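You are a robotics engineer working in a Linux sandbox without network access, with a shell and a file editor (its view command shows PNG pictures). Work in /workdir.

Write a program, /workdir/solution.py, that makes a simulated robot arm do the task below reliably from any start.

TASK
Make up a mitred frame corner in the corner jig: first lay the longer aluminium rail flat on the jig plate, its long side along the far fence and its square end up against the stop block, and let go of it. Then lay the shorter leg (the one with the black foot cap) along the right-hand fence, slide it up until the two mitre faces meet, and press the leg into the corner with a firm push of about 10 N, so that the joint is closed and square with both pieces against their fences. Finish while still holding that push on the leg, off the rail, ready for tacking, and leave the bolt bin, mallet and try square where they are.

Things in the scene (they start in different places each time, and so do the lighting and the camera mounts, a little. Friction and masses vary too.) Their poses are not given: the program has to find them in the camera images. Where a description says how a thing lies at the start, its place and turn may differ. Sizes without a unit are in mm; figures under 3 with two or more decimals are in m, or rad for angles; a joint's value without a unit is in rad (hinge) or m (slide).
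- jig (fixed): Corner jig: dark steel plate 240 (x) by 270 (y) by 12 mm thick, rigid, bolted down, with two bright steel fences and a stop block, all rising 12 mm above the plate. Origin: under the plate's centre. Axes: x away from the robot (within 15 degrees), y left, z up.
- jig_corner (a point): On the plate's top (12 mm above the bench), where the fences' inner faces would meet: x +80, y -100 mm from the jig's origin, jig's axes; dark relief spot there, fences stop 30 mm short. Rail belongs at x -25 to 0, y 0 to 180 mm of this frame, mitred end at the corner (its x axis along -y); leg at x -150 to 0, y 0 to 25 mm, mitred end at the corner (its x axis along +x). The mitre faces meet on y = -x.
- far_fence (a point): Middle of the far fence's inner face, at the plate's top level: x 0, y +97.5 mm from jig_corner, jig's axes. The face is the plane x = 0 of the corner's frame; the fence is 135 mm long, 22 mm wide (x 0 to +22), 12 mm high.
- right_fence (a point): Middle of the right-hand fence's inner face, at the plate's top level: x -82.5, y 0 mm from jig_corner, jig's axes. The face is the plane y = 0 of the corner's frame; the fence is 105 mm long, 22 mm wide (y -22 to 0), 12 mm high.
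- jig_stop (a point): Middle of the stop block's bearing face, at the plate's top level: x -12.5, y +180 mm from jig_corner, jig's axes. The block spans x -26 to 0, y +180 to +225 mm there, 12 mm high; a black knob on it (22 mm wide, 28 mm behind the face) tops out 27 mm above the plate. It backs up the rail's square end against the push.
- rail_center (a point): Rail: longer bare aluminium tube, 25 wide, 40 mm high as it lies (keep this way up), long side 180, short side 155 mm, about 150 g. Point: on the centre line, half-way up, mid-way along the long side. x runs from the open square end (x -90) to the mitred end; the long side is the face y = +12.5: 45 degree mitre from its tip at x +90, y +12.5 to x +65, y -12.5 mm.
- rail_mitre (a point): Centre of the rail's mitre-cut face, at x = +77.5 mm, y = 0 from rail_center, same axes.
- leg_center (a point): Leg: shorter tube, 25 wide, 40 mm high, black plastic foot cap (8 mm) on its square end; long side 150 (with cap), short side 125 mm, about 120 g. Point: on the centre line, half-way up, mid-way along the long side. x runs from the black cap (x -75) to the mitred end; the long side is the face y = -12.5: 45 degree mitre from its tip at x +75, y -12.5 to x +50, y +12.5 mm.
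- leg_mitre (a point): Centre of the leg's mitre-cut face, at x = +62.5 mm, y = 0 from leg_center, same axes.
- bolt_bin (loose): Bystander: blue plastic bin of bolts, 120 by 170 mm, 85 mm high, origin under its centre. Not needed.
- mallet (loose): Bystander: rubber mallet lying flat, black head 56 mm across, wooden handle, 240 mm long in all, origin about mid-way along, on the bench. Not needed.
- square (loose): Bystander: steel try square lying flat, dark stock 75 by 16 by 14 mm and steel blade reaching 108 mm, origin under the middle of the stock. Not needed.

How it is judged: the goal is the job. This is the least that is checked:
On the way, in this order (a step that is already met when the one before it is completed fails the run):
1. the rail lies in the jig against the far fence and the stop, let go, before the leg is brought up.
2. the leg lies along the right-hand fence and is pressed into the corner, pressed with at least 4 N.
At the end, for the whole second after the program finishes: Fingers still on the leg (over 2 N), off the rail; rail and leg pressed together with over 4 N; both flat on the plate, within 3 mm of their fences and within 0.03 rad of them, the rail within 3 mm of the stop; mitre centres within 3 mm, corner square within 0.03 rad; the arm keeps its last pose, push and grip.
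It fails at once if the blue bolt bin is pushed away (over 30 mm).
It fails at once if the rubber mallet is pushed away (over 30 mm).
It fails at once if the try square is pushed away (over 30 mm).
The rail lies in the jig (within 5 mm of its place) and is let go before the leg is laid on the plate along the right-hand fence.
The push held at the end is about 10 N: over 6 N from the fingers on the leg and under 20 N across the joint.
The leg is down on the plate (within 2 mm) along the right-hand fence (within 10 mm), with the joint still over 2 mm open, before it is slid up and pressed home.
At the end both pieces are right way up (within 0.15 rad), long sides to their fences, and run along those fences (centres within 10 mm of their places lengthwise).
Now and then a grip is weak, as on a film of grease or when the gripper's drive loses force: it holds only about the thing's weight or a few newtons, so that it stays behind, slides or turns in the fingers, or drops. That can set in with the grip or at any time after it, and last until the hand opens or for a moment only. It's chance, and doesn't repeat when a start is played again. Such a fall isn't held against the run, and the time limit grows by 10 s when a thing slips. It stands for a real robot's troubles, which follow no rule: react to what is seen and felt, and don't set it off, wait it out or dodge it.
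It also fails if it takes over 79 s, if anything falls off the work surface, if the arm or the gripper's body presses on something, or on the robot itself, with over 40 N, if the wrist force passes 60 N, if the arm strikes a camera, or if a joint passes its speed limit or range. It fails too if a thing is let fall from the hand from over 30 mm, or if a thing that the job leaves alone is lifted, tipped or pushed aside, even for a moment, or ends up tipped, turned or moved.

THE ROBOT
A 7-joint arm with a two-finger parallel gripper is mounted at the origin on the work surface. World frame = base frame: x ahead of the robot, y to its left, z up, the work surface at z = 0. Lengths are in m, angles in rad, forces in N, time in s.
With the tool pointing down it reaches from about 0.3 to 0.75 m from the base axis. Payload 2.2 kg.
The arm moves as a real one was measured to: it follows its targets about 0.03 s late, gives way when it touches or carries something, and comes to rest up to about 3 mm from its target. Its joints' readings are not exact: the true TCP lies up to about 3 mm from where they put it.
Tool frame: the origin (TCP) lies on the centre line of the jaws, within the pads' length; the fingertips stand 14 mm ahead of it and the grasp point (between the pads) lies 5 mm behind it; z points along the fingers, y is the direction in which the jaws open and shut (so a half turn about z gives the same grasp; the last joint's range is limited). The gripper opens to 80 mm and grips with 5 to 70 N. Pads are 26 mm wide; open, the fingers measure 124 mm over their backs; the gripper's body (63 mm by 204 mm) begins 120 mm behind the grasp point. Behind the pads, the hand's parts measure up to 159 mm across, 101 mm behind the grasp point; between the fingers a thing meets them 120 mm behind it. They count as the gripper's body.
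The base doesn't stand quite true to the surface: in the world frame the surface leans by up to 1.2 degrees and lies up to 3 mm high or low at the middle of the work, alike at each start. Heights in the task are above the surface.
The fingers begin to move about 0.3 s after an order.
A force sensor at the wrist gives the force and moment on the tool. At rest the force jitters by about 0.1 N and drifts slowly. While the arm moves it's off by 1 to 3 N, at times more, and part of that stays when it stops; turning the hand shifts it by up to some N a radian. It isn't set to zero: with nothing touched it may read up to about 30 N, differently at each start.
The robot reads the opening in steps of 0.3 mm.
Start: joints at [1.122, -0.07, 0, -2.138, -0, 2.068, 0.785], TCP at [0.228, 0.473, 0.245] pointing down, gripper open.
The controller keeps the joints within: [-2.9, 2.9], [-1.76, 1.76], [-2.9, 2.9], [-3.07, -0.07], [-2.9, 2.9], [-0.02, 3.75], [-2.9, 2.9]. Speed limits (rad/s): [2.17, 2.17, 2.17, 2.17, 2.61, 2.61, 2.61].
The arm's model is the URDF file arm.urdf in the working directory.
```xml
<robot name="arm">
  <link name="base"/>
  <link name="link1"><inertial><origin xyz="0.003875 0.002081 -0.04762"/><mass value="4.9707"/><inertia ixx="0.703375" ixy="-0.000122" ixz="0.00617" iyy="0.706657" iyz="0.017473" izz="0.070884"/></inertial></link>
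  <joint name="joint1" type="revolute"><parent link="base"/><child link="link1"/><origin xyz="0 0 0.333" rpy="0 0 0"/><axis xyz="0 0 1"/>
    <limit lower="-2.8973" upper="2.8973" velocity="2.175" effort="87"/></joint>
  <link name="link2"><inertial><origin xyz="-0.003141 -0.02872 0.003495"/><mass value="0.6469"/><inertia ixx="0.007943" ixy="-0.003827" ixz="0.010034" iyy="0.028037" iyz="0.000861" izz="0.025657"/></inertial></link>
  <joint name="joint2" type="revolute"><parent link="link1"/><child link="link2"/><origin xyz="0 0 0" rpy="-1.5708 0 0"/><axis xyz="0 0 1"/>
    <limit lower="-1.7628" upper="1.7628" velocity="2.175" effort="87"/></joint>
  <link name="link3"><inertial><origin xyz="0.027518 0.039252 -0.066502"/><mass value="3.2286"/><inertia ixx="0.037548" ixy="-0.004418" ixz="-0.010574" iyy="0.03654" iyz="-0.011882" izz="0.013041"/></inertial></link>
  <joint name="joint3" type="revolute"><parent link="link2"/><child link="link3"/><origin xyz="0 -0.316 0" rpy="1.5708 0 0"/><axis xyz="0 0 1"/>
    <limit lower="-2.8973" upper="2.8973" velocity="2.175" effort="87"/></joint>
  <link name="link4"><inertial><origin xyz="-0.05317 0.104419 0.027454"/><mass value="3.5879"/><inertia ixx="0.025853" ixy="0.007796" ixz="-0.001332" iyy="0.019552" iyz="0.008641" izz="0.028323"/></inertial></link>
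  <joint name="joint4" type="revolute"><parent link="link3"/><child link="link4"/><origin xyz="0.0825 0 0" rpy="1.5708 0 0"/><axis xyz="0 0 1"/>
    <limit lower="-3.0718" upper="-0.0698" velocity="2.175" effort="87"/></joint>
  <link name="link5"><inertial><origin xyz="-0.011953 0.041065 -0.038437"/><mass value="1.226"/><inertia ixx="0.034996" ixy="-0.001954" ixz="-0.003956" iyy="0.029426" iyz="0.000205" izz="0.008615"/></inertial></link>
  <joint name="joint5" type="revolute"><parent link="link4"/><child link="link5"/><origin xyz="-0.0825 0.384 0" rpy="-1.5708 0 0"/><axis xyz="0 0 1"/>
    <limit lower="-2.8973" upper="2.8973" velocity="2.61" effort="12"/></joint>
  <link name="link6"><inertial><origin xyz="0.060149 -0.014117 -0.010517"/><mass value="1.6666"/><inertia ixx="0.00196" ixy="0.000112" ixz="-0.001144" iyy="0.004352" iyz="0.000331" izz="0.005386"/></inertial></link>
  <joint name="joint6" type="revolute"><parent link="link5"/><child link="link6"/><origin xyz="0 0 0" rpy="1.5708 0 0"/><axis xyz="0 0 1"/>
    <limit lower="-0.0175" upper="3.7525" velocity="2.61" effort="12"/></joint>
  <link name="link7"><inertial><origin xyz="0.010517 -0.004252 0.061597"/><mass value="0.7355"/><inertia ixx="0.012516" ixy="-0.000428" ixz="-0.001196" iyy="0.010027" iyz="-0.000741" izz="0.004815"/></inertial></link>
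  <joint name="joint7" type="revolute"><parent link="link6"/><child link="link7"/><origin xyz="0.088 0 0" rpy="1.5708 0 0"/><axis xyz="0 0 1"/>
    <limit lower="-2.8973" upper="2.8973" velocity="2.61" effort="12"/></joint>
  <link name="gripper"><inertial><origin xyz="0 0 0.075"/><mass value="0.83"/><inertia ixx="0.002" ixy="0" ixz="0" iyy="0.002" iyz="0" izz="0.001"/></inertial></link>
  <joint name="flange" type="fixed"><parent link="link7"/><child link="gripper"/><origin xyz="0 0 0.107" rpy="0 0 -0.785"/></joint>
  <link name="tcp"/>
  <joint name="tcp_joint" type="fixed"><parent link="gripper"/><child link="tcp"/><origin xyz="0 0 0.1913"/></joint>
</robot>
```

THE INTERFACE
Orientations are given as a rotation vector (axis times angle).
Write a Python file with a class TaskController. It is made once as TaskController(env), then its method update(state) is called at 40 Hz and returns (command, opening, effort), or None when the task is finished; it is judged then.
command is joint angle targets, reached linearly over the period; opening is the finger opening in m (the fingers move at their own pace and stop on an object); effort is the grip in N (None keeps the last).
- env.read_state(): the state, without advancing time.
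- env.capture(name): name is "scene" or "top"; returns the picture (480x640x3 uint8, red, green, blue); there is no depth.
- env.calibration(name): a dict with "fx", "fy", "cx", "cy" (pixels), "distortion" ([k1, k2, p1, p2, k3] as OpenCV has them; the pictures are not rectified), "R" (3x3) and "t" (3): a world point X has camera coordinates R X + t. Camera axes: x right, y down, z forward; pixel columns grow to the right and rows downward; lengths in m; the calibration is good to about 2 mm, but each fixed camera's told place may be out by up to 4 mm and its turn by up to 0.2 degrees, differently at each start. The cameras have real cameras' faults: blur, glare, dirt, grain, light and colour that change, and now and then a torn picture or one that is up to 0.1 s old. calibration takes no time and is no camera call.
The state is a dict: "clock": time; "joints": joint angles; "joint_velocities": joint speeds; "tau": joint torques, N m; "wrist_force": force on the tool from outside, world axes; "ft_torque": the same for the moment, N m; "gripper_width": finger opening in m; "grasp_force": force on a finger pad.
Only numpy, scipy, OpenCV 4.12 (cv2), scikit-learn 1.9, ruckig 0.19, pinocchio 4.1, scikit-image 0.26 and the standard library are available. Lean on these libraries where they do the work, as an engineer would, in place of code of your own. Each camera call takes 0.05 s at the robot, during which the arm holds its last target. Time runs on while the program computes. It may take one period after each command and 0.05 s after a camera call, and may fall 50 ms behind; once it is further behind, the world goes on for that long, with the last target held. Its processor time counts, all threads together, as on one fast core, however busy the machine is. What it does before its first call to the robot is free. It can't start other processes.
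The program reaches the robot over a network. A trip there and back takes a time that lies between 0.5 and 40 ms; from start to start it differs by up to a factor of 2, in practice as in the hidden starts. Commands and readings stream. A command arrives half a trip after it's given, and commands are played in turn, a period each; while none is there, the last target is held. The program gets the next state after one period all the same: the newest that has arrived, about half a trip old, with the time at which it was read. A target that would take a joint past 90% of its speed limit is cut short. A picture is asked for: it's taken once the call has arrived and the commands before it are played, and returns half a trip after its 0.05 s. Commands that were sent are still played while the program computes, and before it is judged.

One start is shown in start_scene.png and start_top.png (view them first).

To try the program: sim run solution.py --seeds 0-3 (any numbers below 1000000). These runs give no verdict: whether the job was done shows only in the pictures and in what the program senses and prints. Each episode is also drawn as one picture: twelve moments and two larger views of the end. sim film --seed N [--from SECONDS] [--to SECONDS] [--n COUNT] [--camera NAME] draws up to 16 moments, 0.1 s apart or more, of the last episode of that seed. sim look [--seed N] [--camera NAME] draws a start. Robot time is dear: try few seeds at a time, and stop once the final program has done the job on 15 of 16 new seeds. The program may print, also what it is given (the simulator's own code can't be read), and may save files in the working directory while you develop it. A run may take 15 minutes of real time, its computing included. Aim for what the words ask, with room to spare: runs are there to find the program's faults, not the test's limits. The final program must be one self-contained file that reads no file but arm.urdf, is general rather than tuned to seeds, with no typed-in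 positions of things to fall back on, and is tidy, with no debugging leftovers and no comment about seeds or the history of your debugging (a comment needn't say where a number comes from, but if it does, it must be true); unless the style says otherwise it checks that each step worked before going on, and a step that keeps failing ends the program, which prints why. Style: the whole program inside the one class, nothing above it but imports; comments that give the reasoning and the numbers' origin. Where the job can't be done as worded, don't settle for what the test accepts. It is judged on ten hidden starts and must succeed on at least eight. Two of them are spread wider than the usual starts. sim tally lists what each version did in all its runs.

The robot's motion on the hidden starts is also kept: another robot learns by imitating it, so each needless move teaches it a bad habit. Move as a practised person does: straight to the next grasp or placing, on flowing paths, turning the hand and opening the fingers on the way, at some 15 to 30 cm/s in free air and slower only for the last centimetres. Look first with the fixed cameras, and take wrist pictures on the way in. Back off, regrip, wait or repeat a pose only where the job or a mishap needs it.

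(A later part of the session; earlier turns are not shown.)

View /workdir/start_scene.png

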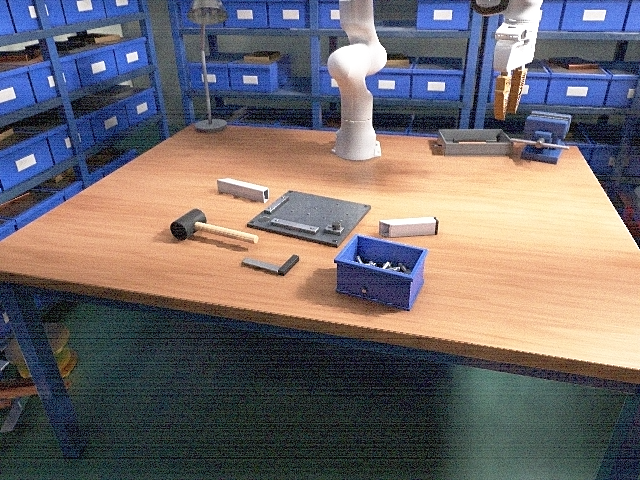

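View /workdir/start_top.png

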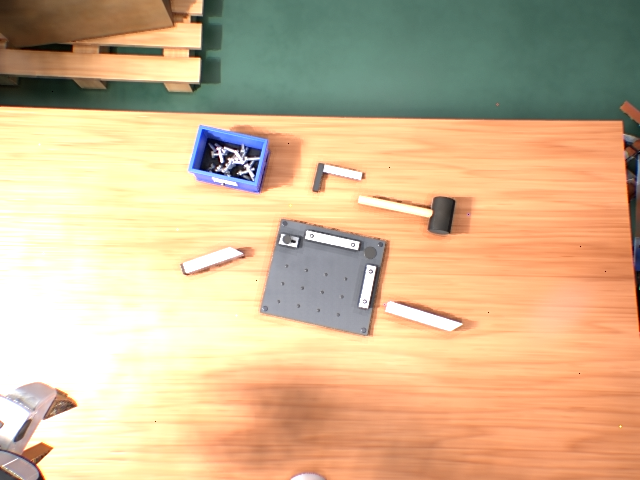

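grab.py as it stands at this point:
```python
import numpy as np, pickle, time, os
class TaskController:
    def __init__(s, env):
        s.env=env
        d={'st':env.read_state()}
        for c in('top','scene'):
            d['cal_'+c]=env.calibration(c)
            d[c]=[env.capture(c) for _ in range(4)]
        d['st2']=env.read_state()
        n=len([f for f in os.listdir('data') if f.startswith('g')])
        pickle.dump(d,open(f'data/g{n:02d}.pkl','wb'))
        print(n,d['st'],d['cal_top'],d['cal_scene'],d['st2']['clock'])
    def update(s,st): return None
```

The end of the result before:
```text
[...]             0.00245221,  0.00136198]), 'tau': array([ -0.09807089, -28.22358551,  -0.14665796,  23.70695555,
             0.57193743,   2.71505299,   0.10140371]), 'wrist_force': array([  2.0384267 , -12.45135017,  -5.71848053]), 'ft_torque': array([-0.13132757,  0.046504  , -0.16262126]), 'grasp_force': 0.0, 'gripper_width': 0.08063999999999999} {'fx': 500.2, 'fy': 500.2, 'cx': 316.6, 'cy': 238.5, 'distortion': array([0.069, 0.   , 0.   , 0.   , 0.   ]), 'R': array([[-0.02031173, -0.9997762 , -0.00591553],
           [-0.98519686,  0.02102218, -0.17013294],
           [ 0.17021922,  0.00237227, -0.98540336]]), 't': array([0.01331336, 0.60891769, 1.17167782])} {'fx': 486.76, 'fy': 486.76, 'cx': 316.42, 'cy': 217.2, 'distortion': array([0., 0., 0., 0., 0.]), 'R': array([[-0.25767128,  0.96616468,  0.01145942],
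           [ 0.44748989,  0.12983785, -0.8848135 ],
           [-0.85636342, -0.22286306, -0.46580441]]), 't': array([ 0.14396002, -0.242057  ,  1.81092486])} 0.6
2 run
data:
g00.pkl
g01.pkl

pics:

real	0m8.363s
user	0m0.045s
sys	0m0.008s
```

```bash
cd /workdir; sim run grab.py --seeds 2-15 | grep -c ran; ls data; cat > mont.py <<'E'
import pickle,cv2,numpy as np,glob
fs=sorted(glob.glob('data/g*.pkl'))
for k in range(0,len(fs),8):
  for cam in('top','scene'):
    ims=[pickle.load(open(f,'rb'))[cam][0][:,:,::-1] for f in fs[k:k+8]]
    ims=[i[60:420,40:600] if cam=='top' else i[60:420,40:600] for i in ims]
    while len(ims)<9: ims.append(ims[0]*0)
    cv2.imwrite(f'pics/m_{cam}{k}.png',np.vstack([np.hstack(ims[i:i+3]) for i in(0,3,6)]))
E
python3 mont.py
```

View /workdir/pics/m_top0.png

View /workdir/pics/m_top8.png

View /workdir/pics/m_scene0.png

```text
14
g00.pkl
g01.pkl
g02.pkl
g03.pkl
g04.pkl
g05.pkl
g06.pkl
g07.pkl
g08.pkl
g09.pkl
g10.pkl
g11.pkl
g12.pkl
g13.pkl
g14.pkl
g15.pkl
```

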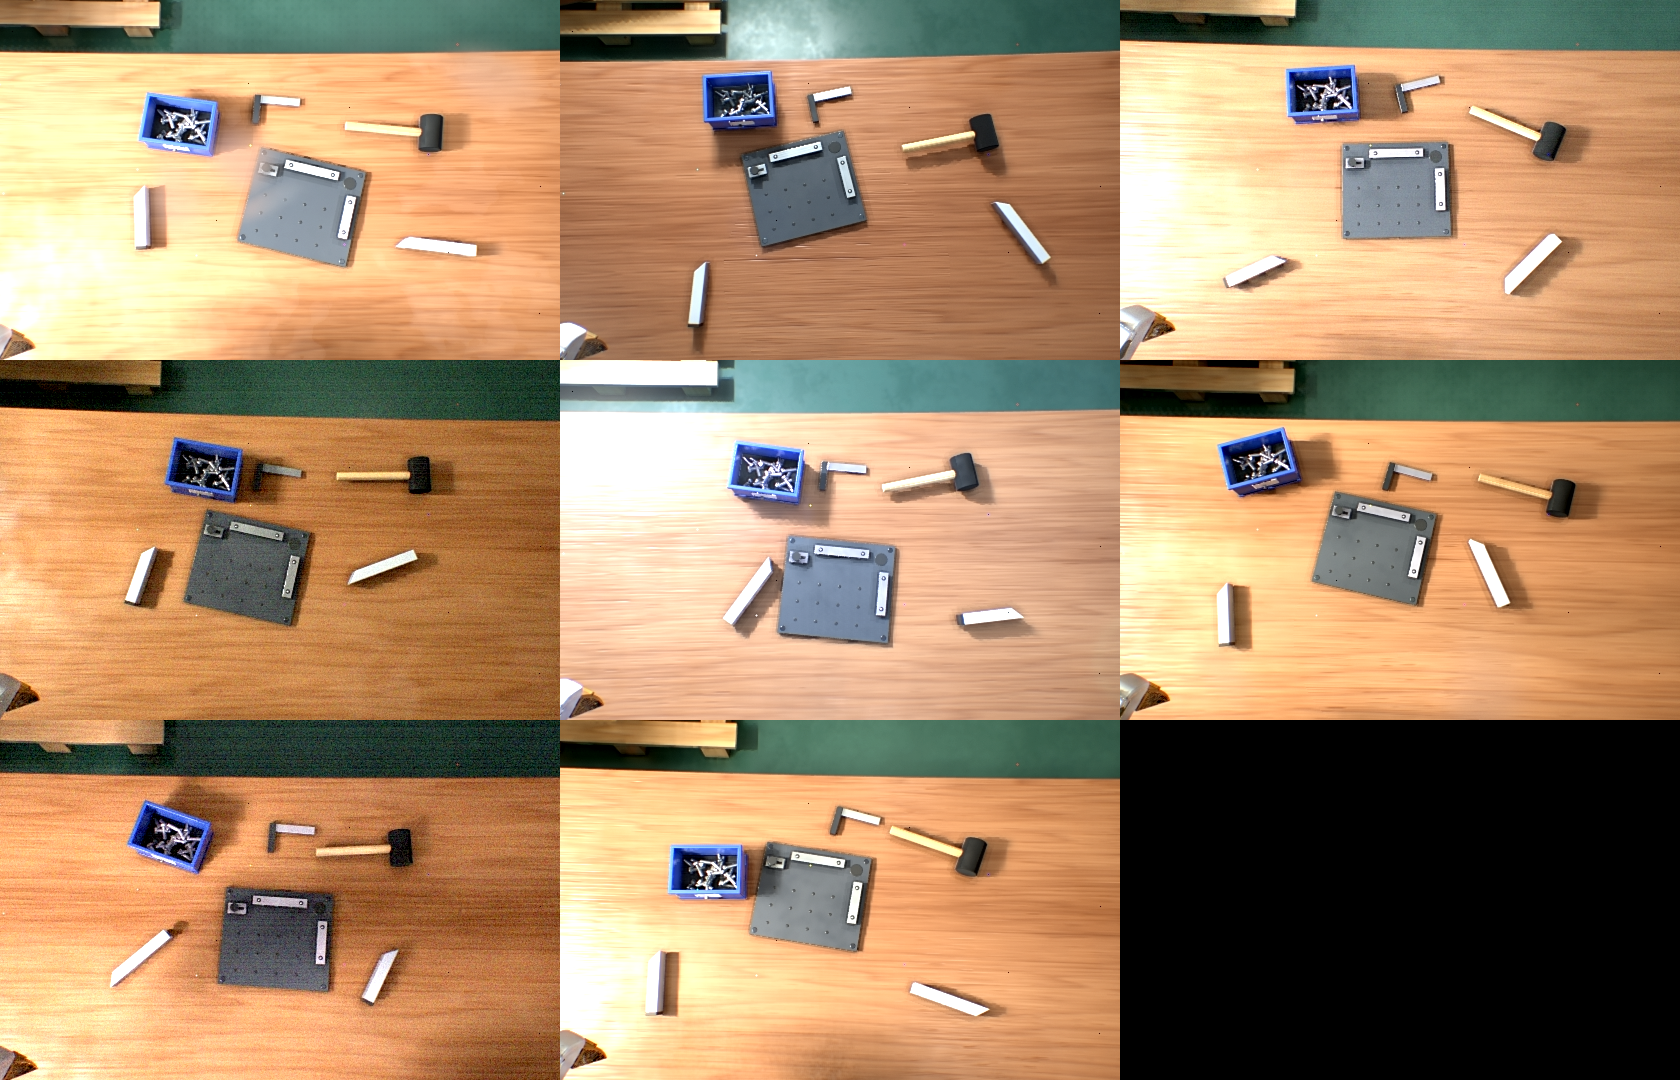

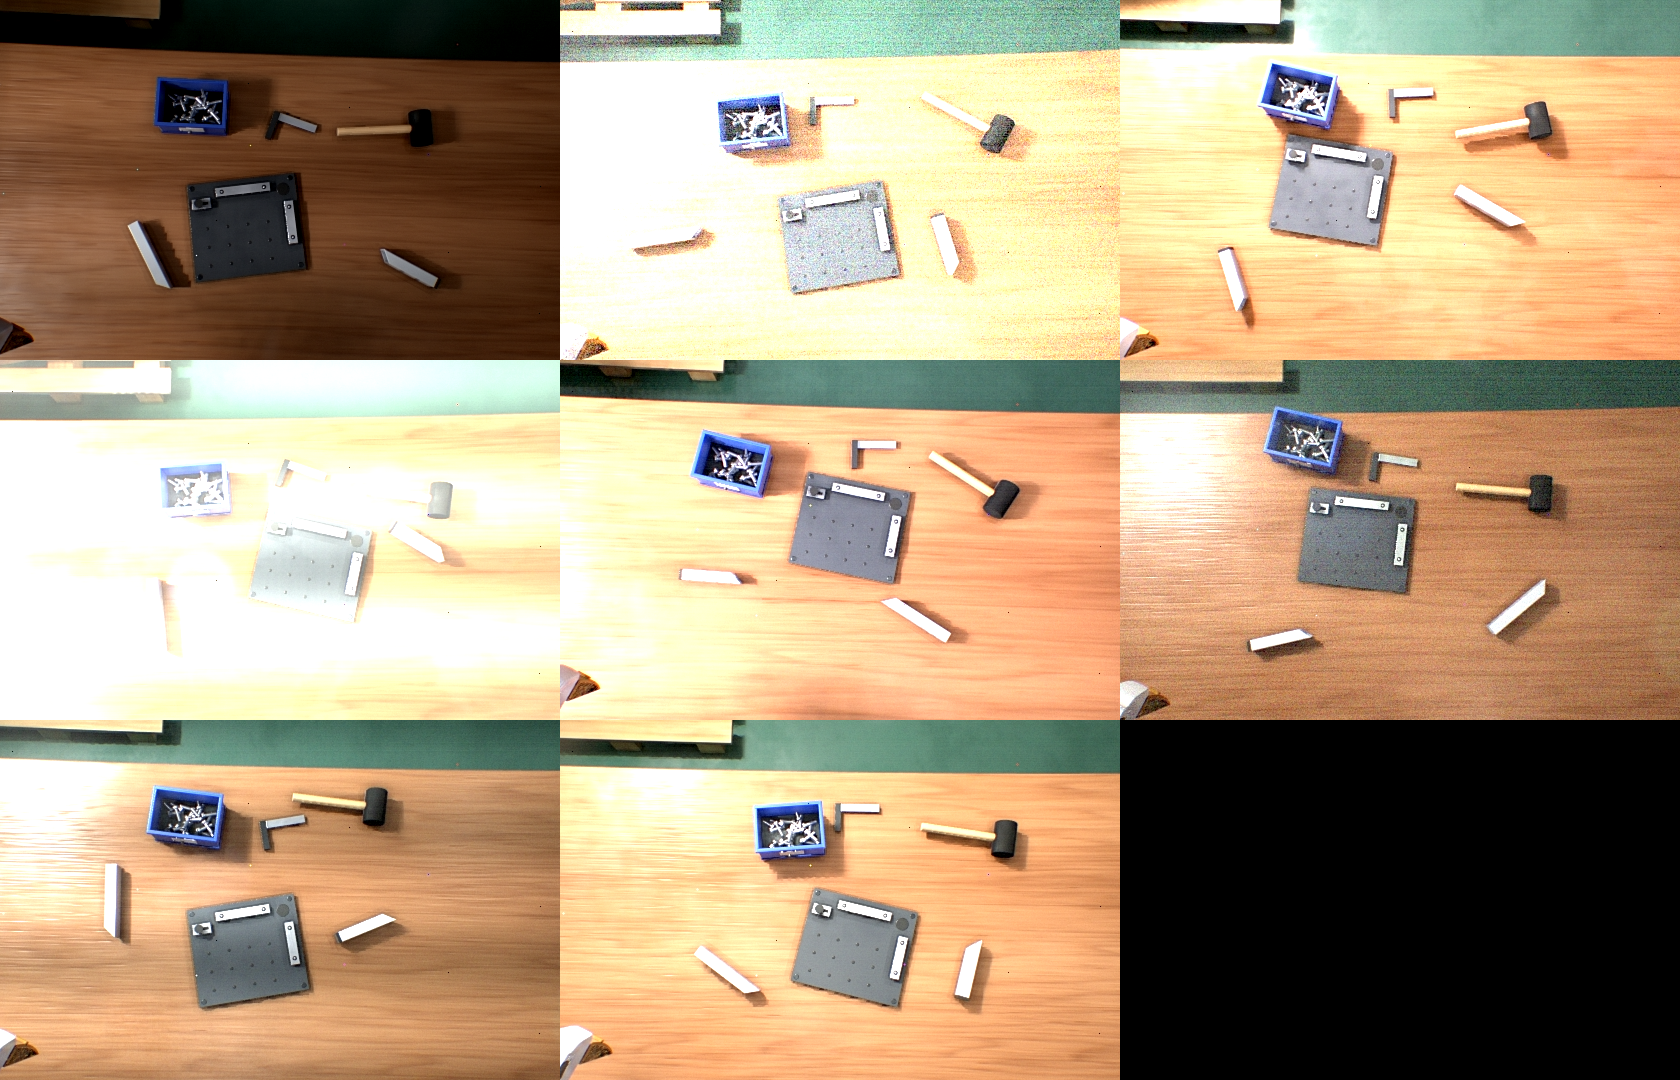

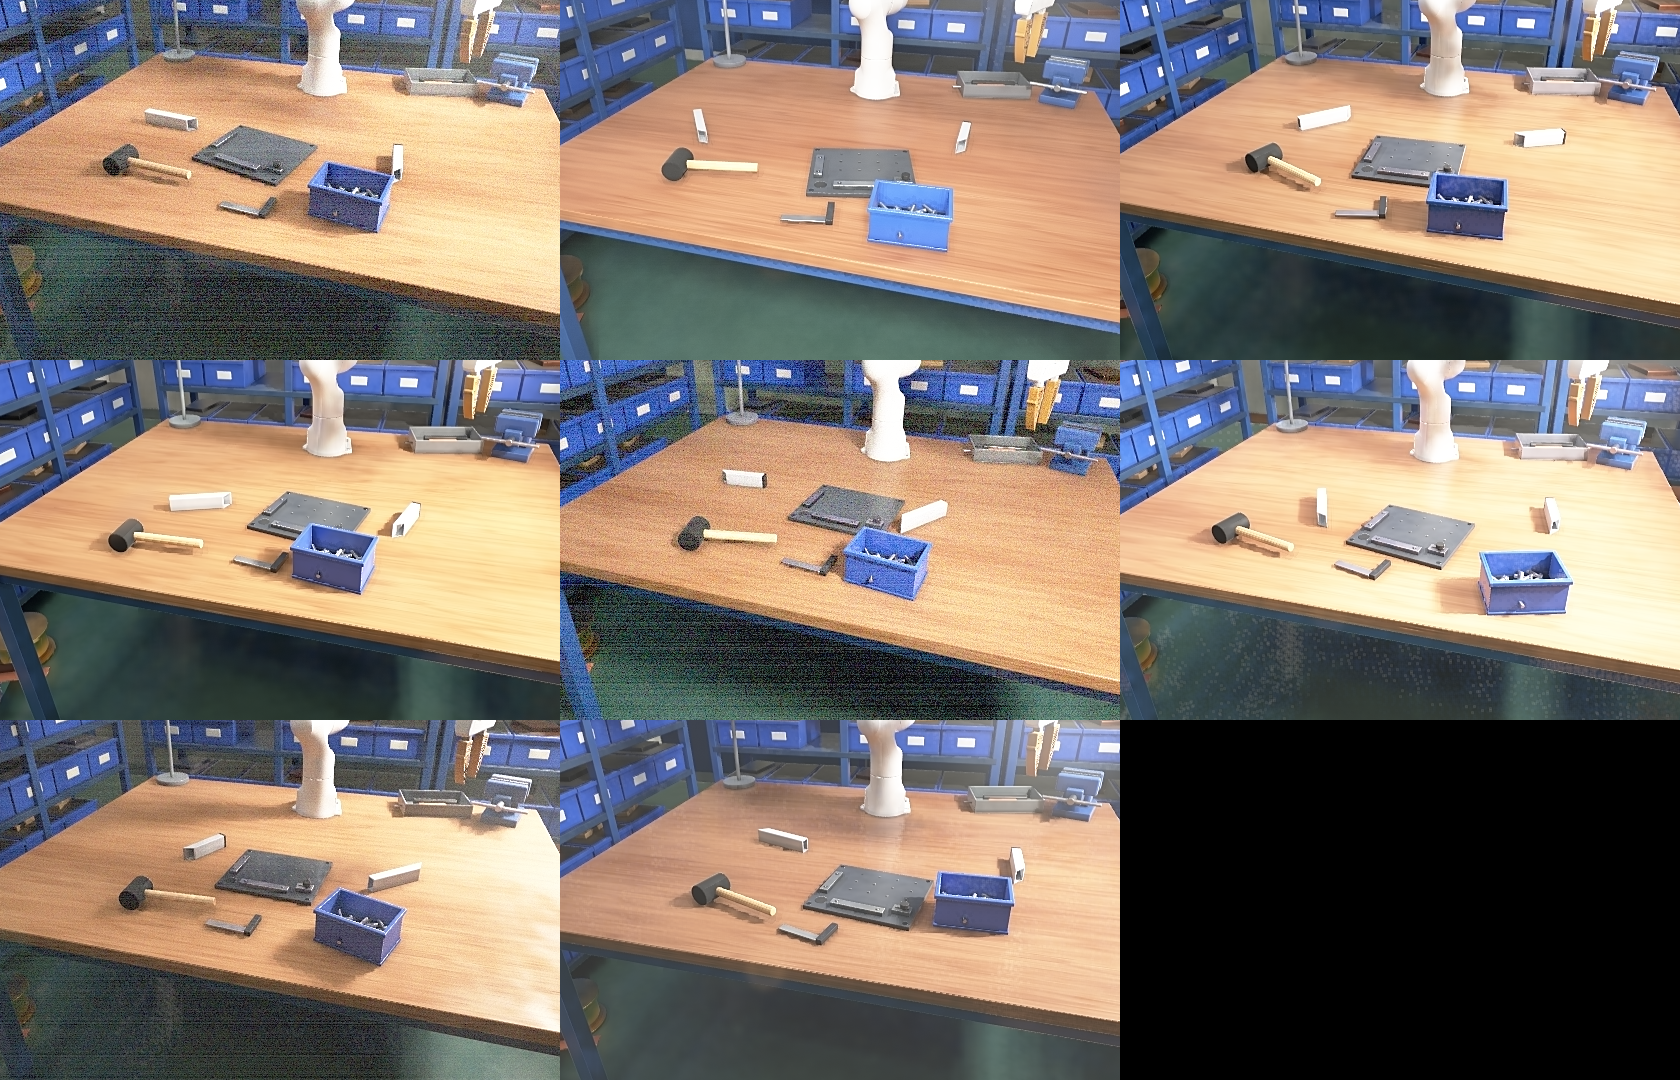

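View /workdir/pics/m_scene8.png

```bash
cd /workdir; cat > z.py <<'E'
import pickle,cv2,numpy as np
rows=[]
for s in (9,11):
    d=pickle.load(open(f'data/g{s:02d}.pkl','rb'))
    print([i.mean() for i in d['top']],[i.mean() for i in d['scene']])
    a=np.mean(d['top'],0)[150:400,100:540,::-1]
    b=np.mean(d['scene'],0)[110:360,100:540,::-1]
    rows.append(cv2.resize(np.hstack([a,b]).astype(np.uint8),None,fx=2,fy=2,interpolation=cv2.INTER_CUBIC))
cv2.imwrite('pics/z.png',np.vstack(rows))
d=pickle.load(open(f'data/g05.pkl','rb'))
a=np.mean(d['top'],0)[170:360,110:460,::-1];b=np.mean(d['scene'],0)[150:300,170:520,::-1]
cv2.imwrite('pics/z2.png',cv2.resize(np.vstack([a,b]).astype(np.uint8),None,fx=4,fy=4,interpolation=cv2.INTER_CUBIC))
E
python3 z.py
```

View /workdir/pics/z.png

View /workdir/pics/z2.png

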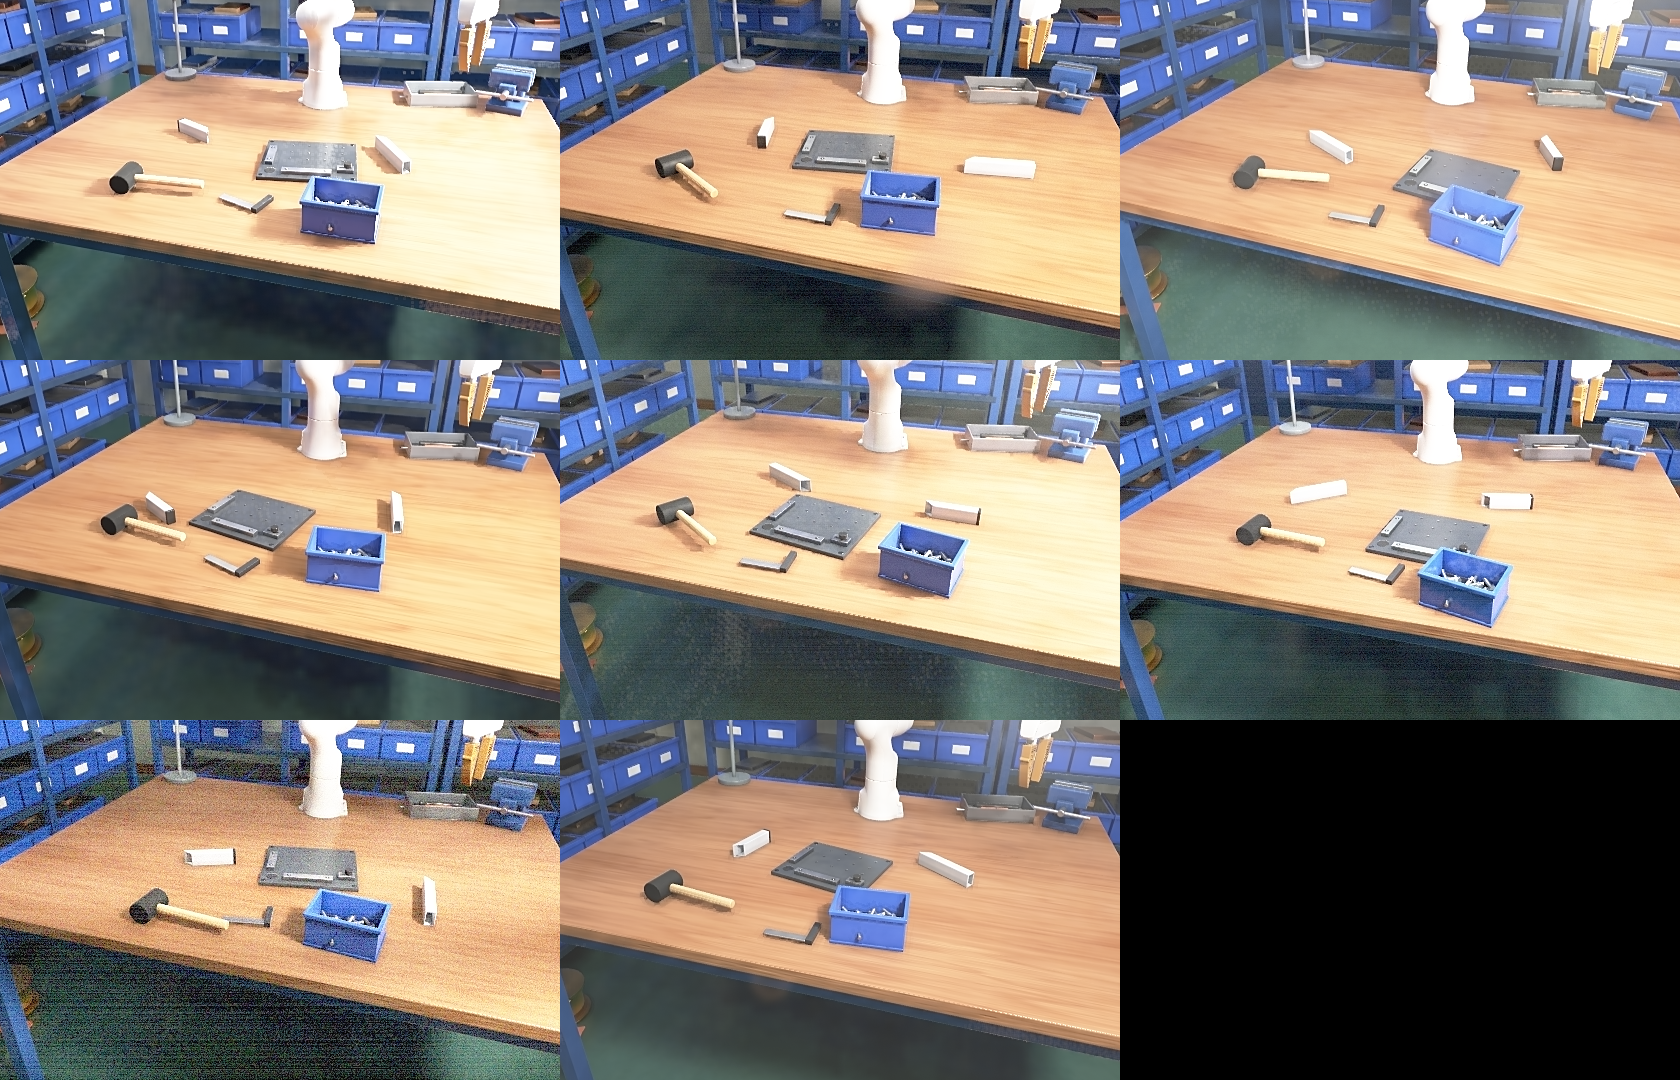

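```text
[np.float64(217.36259223090278), np.float64(217.84153754340278), np.float64(216.87788953993055), np.float64(217.0715625)] [np.float64(125.34715494791666), np.float64(134.69012044270832), np.float64(125.6077560763889), np.float64(125.32424045138889)]
[np.float64(234.9454633246528), np.float64(231.37307725694444), np.float64(231.2427463107639), np.float64(237.62576280381944)] [np.float64(126.27833658854166), np.float64(129.9307107204861), np.float64(122.93078450520834), np.float64(126.278154296875)]
```

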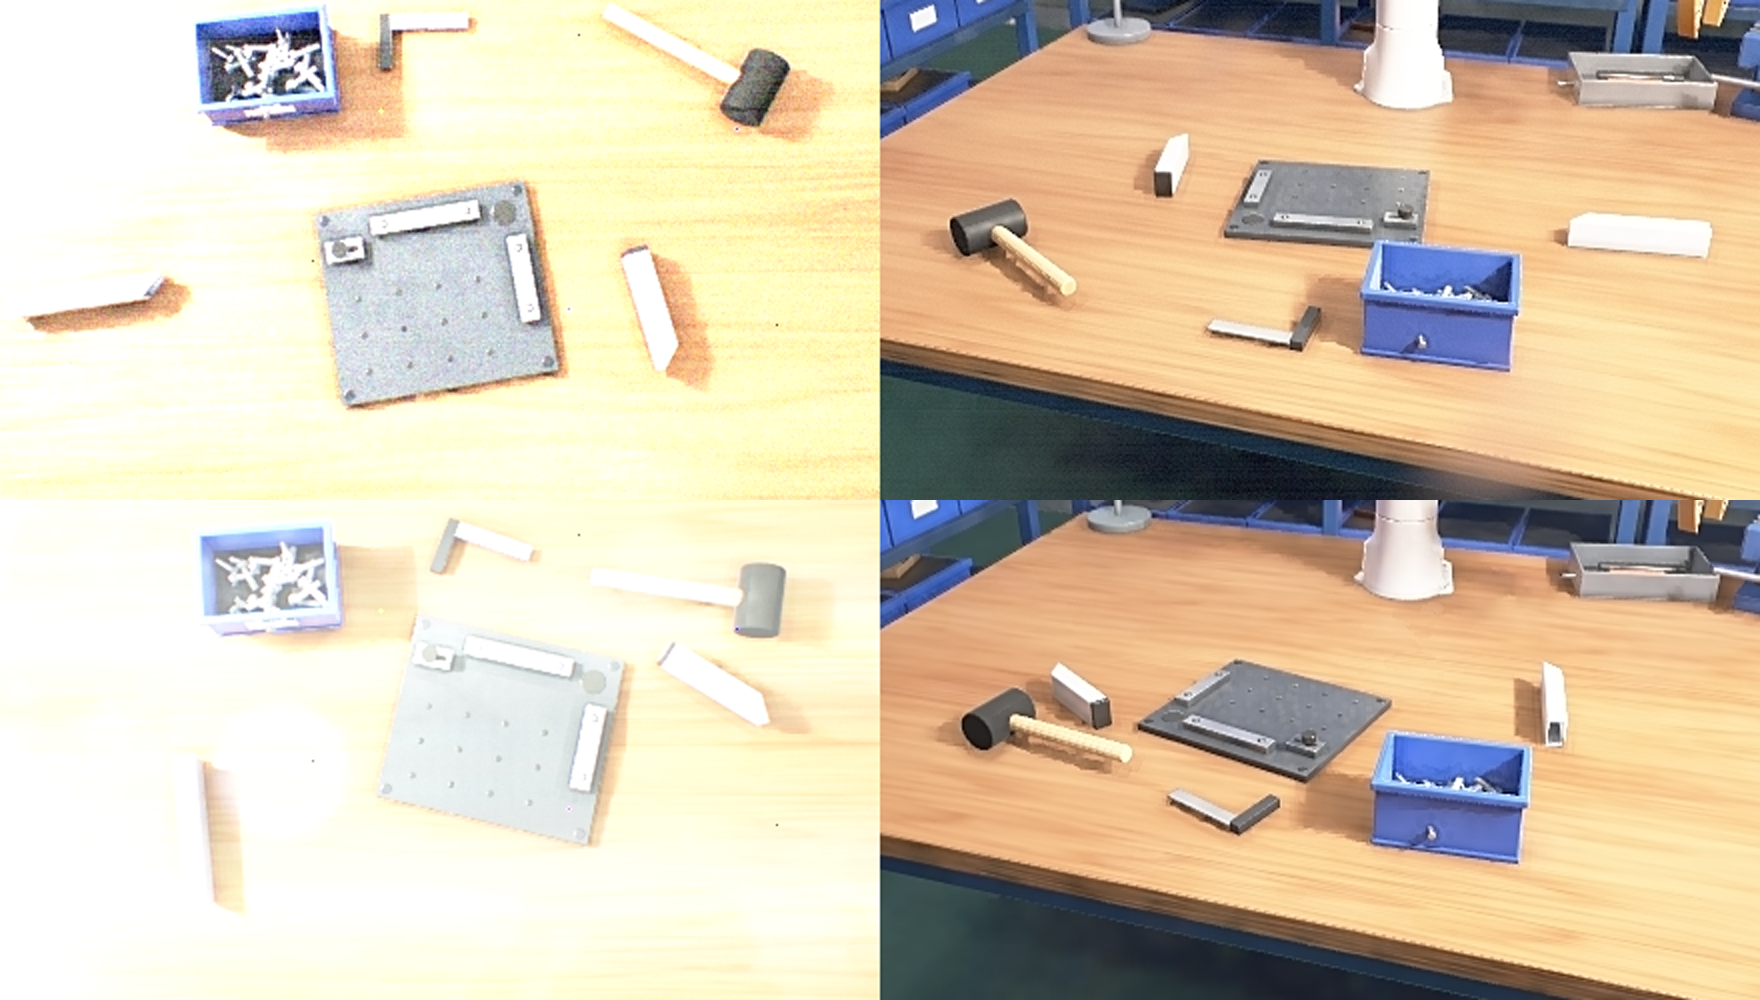

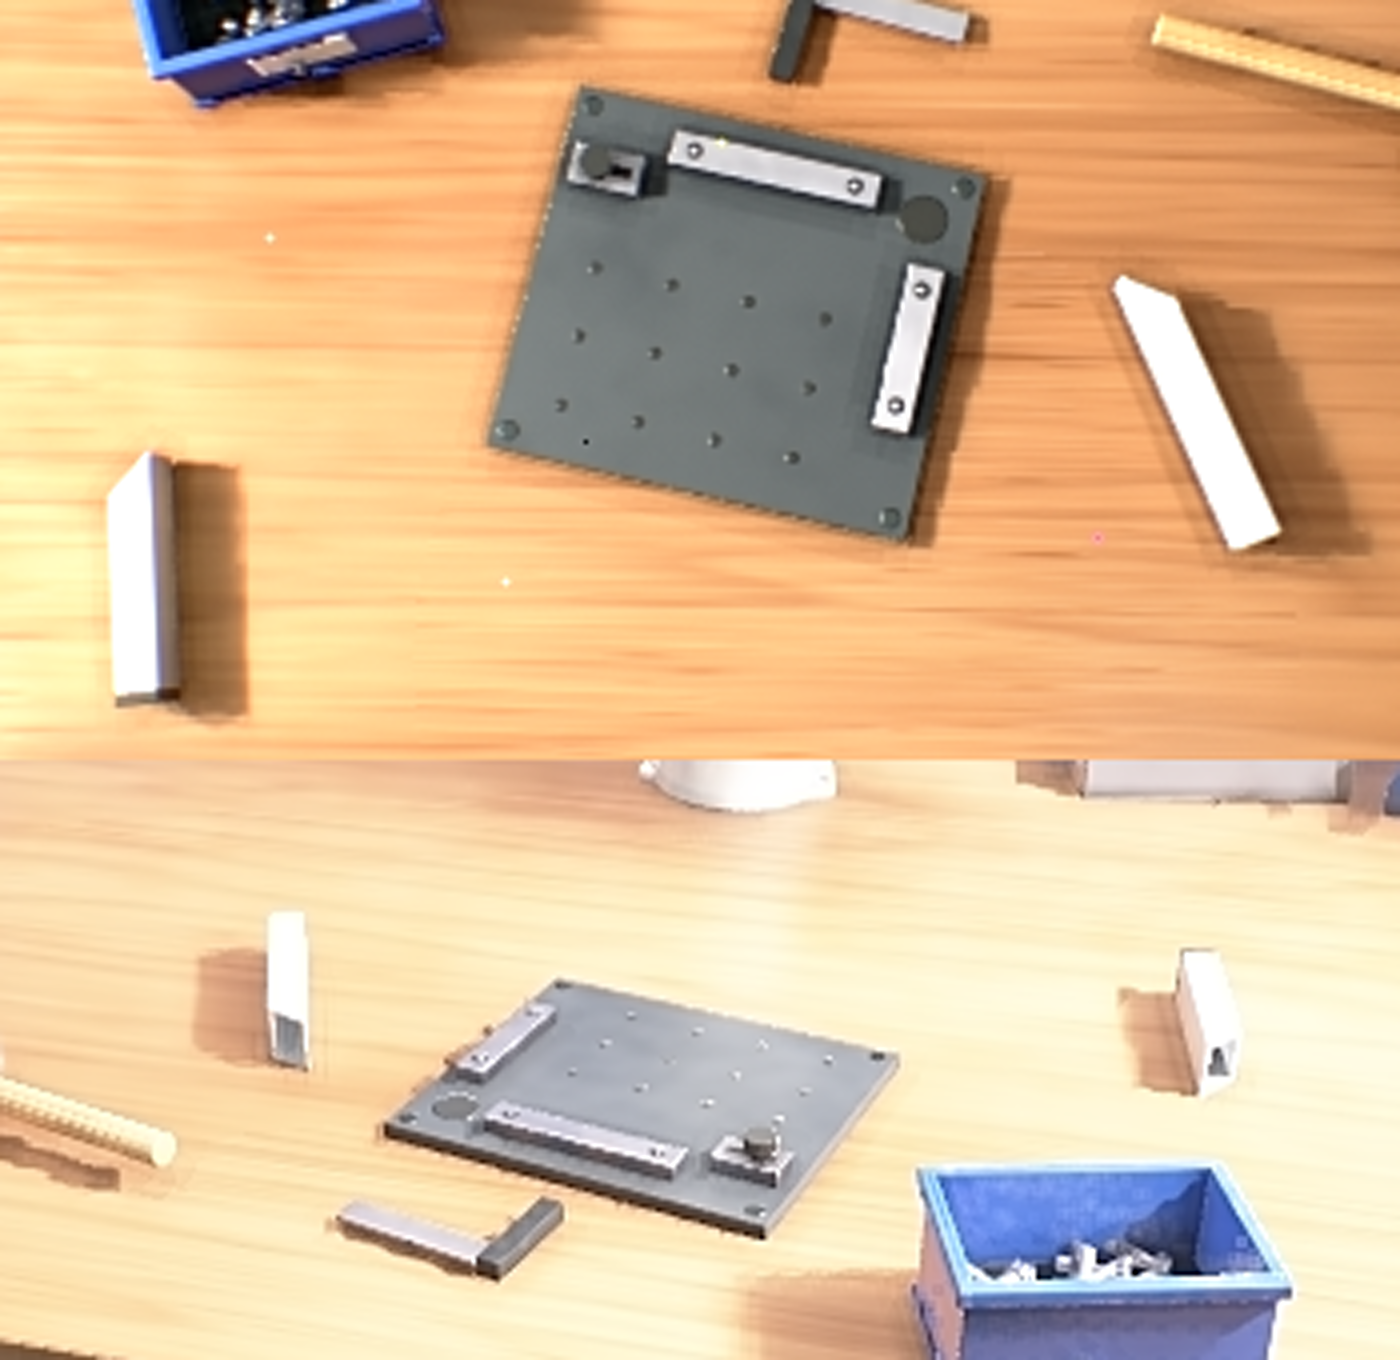

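```bash
cd /workdir; cat > f.py <<'E'
import pickle,cv2,numpy as np
def maps(ims):
    im=np.median(np.array(ims[:3]),0).astype(np.float32)
    im=cv2.GaussianBlur(im,(0,0),0.7)
    r,g,b=cv2.split(im)
    c=(r-b)/(r+10)
    sm=cv2.resize(np.clip(c*255,0,255).astype(np.uint8),None,fx=.25,fy=.25,interpolation=cv2.INTER_AREA)
    bg=cv2.medianBlur(cv2.dilate(sm,np.ones((1,1))),15)
    bg=cv2.resize(bg,(640,480)).astype(np.float32)/255
    return im,c,bg
rows=[]
for s in (0,8,9,11,14):
    d=pickle.load(open(f'data/g{s:02d}.pkl','rb'))
    row=[]
    for cam,sl in(('top',np.s_[150:400,80:540]),('scene',np.s_[110:360,80:540])):
        im,c,bg=maps(d[cam])
        row+= [np.clip(c*300+50,0,255)[sl],np.clip((1-c/(bg+.01))*200+30,0,255)[sl]]
    rows.append(np.hstack(row))
cv2.imwrite('pics/z.png',np.vstack(rows).astype(np.uint8))
E
python3 f.py
```

View /workdir/pics/z.png

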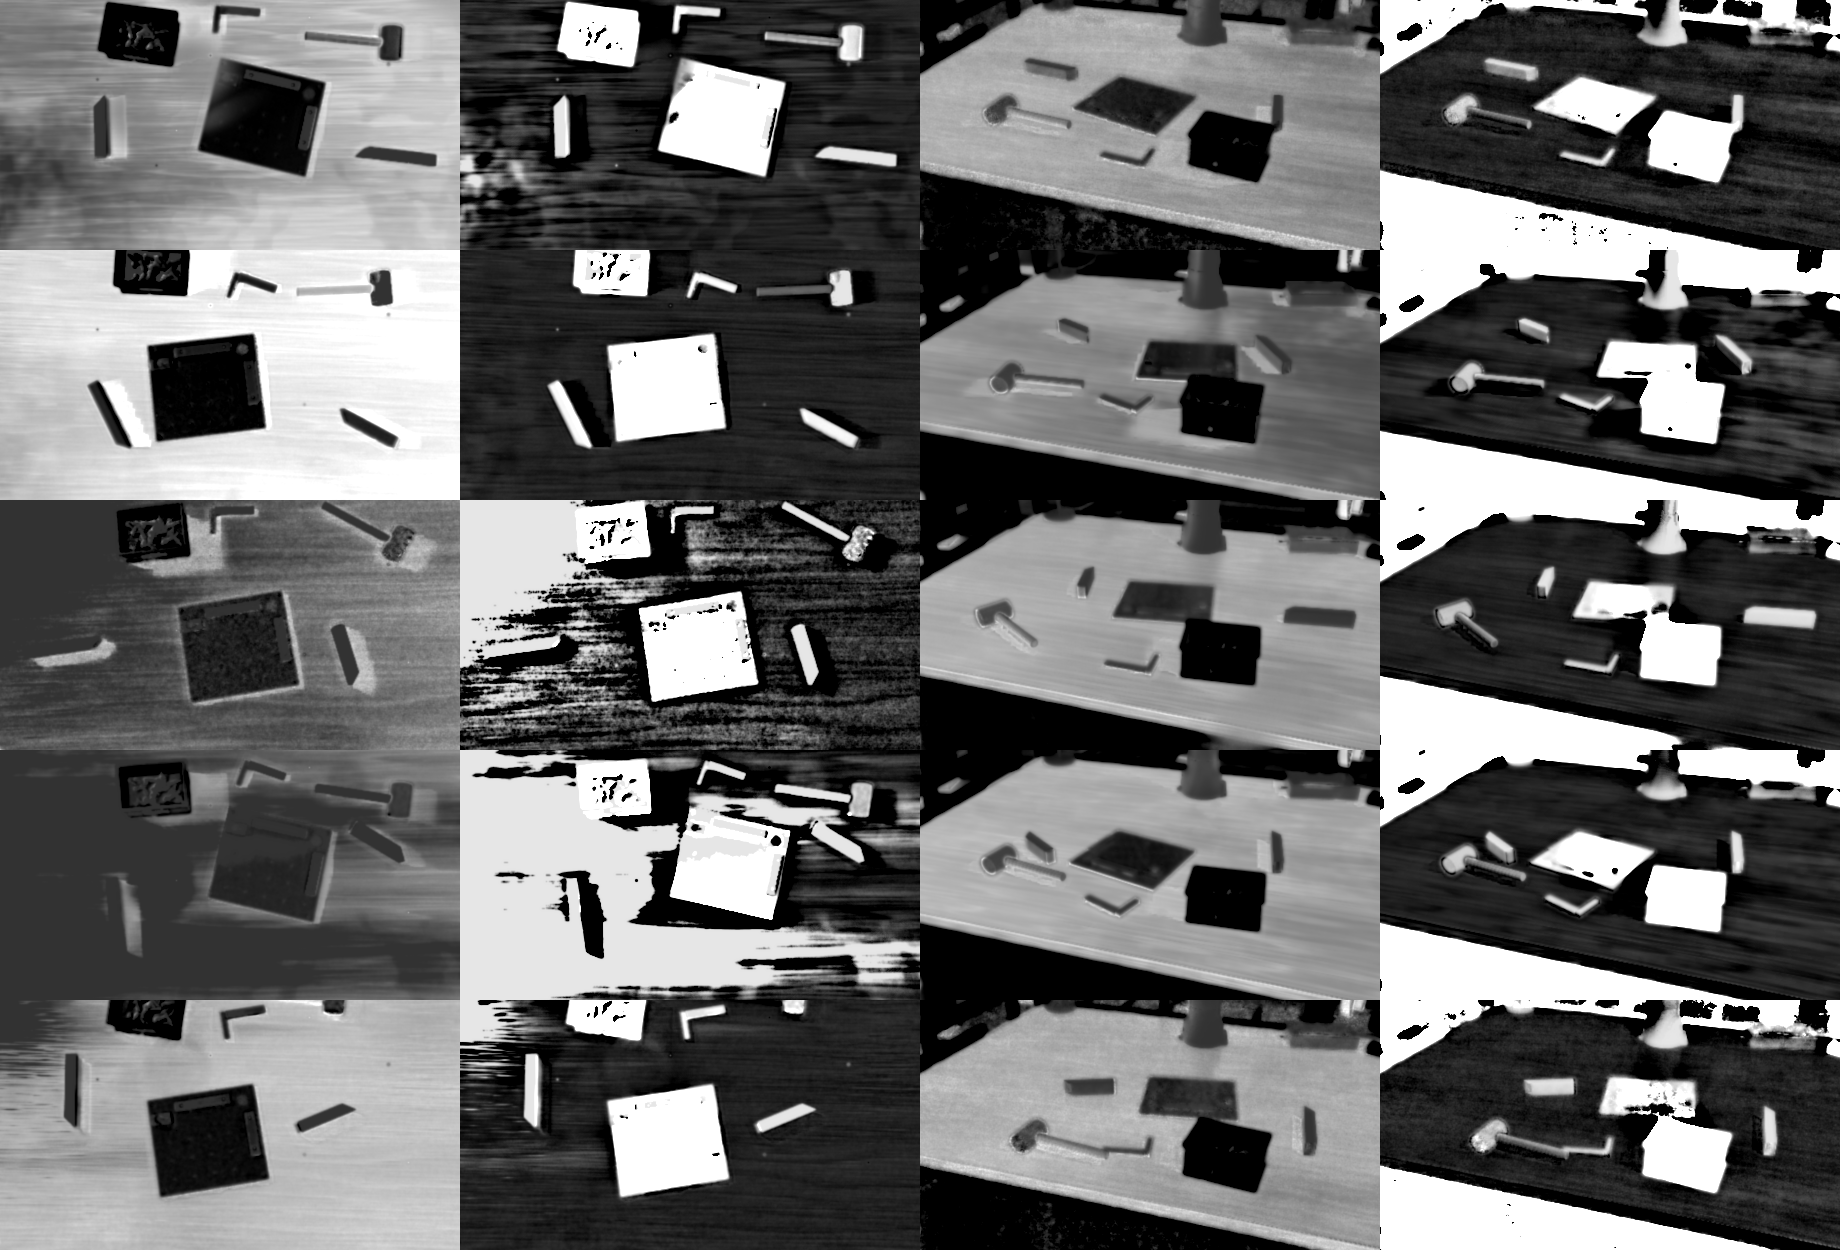

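```bash
cd /workdir; sim run grab.py --seeds 16-39 | grep -c ran; cat > mont.py <<'E'
import pickle,cv2,numpy as np,glob
fs=sorted(glob.glob('data/g*.pkl'))[16:]
ims=[cv2.resize(pickle.load(open(f,'rb'))['top'][0][100:440,80:560,::-1],None,fx=.8,fy=.8,interpolation=cv2.INTER_AREA) for f in fs]+[]
ims.append(ims[0]*0)
cv2.imwrite(f'pics/z.png',np.vstack([np.hstack(ims[i:i+5]) for i in range(0,25,5)]))
E
python3 mont.py
```

View /workdir/pics/z.png

```text
24
```

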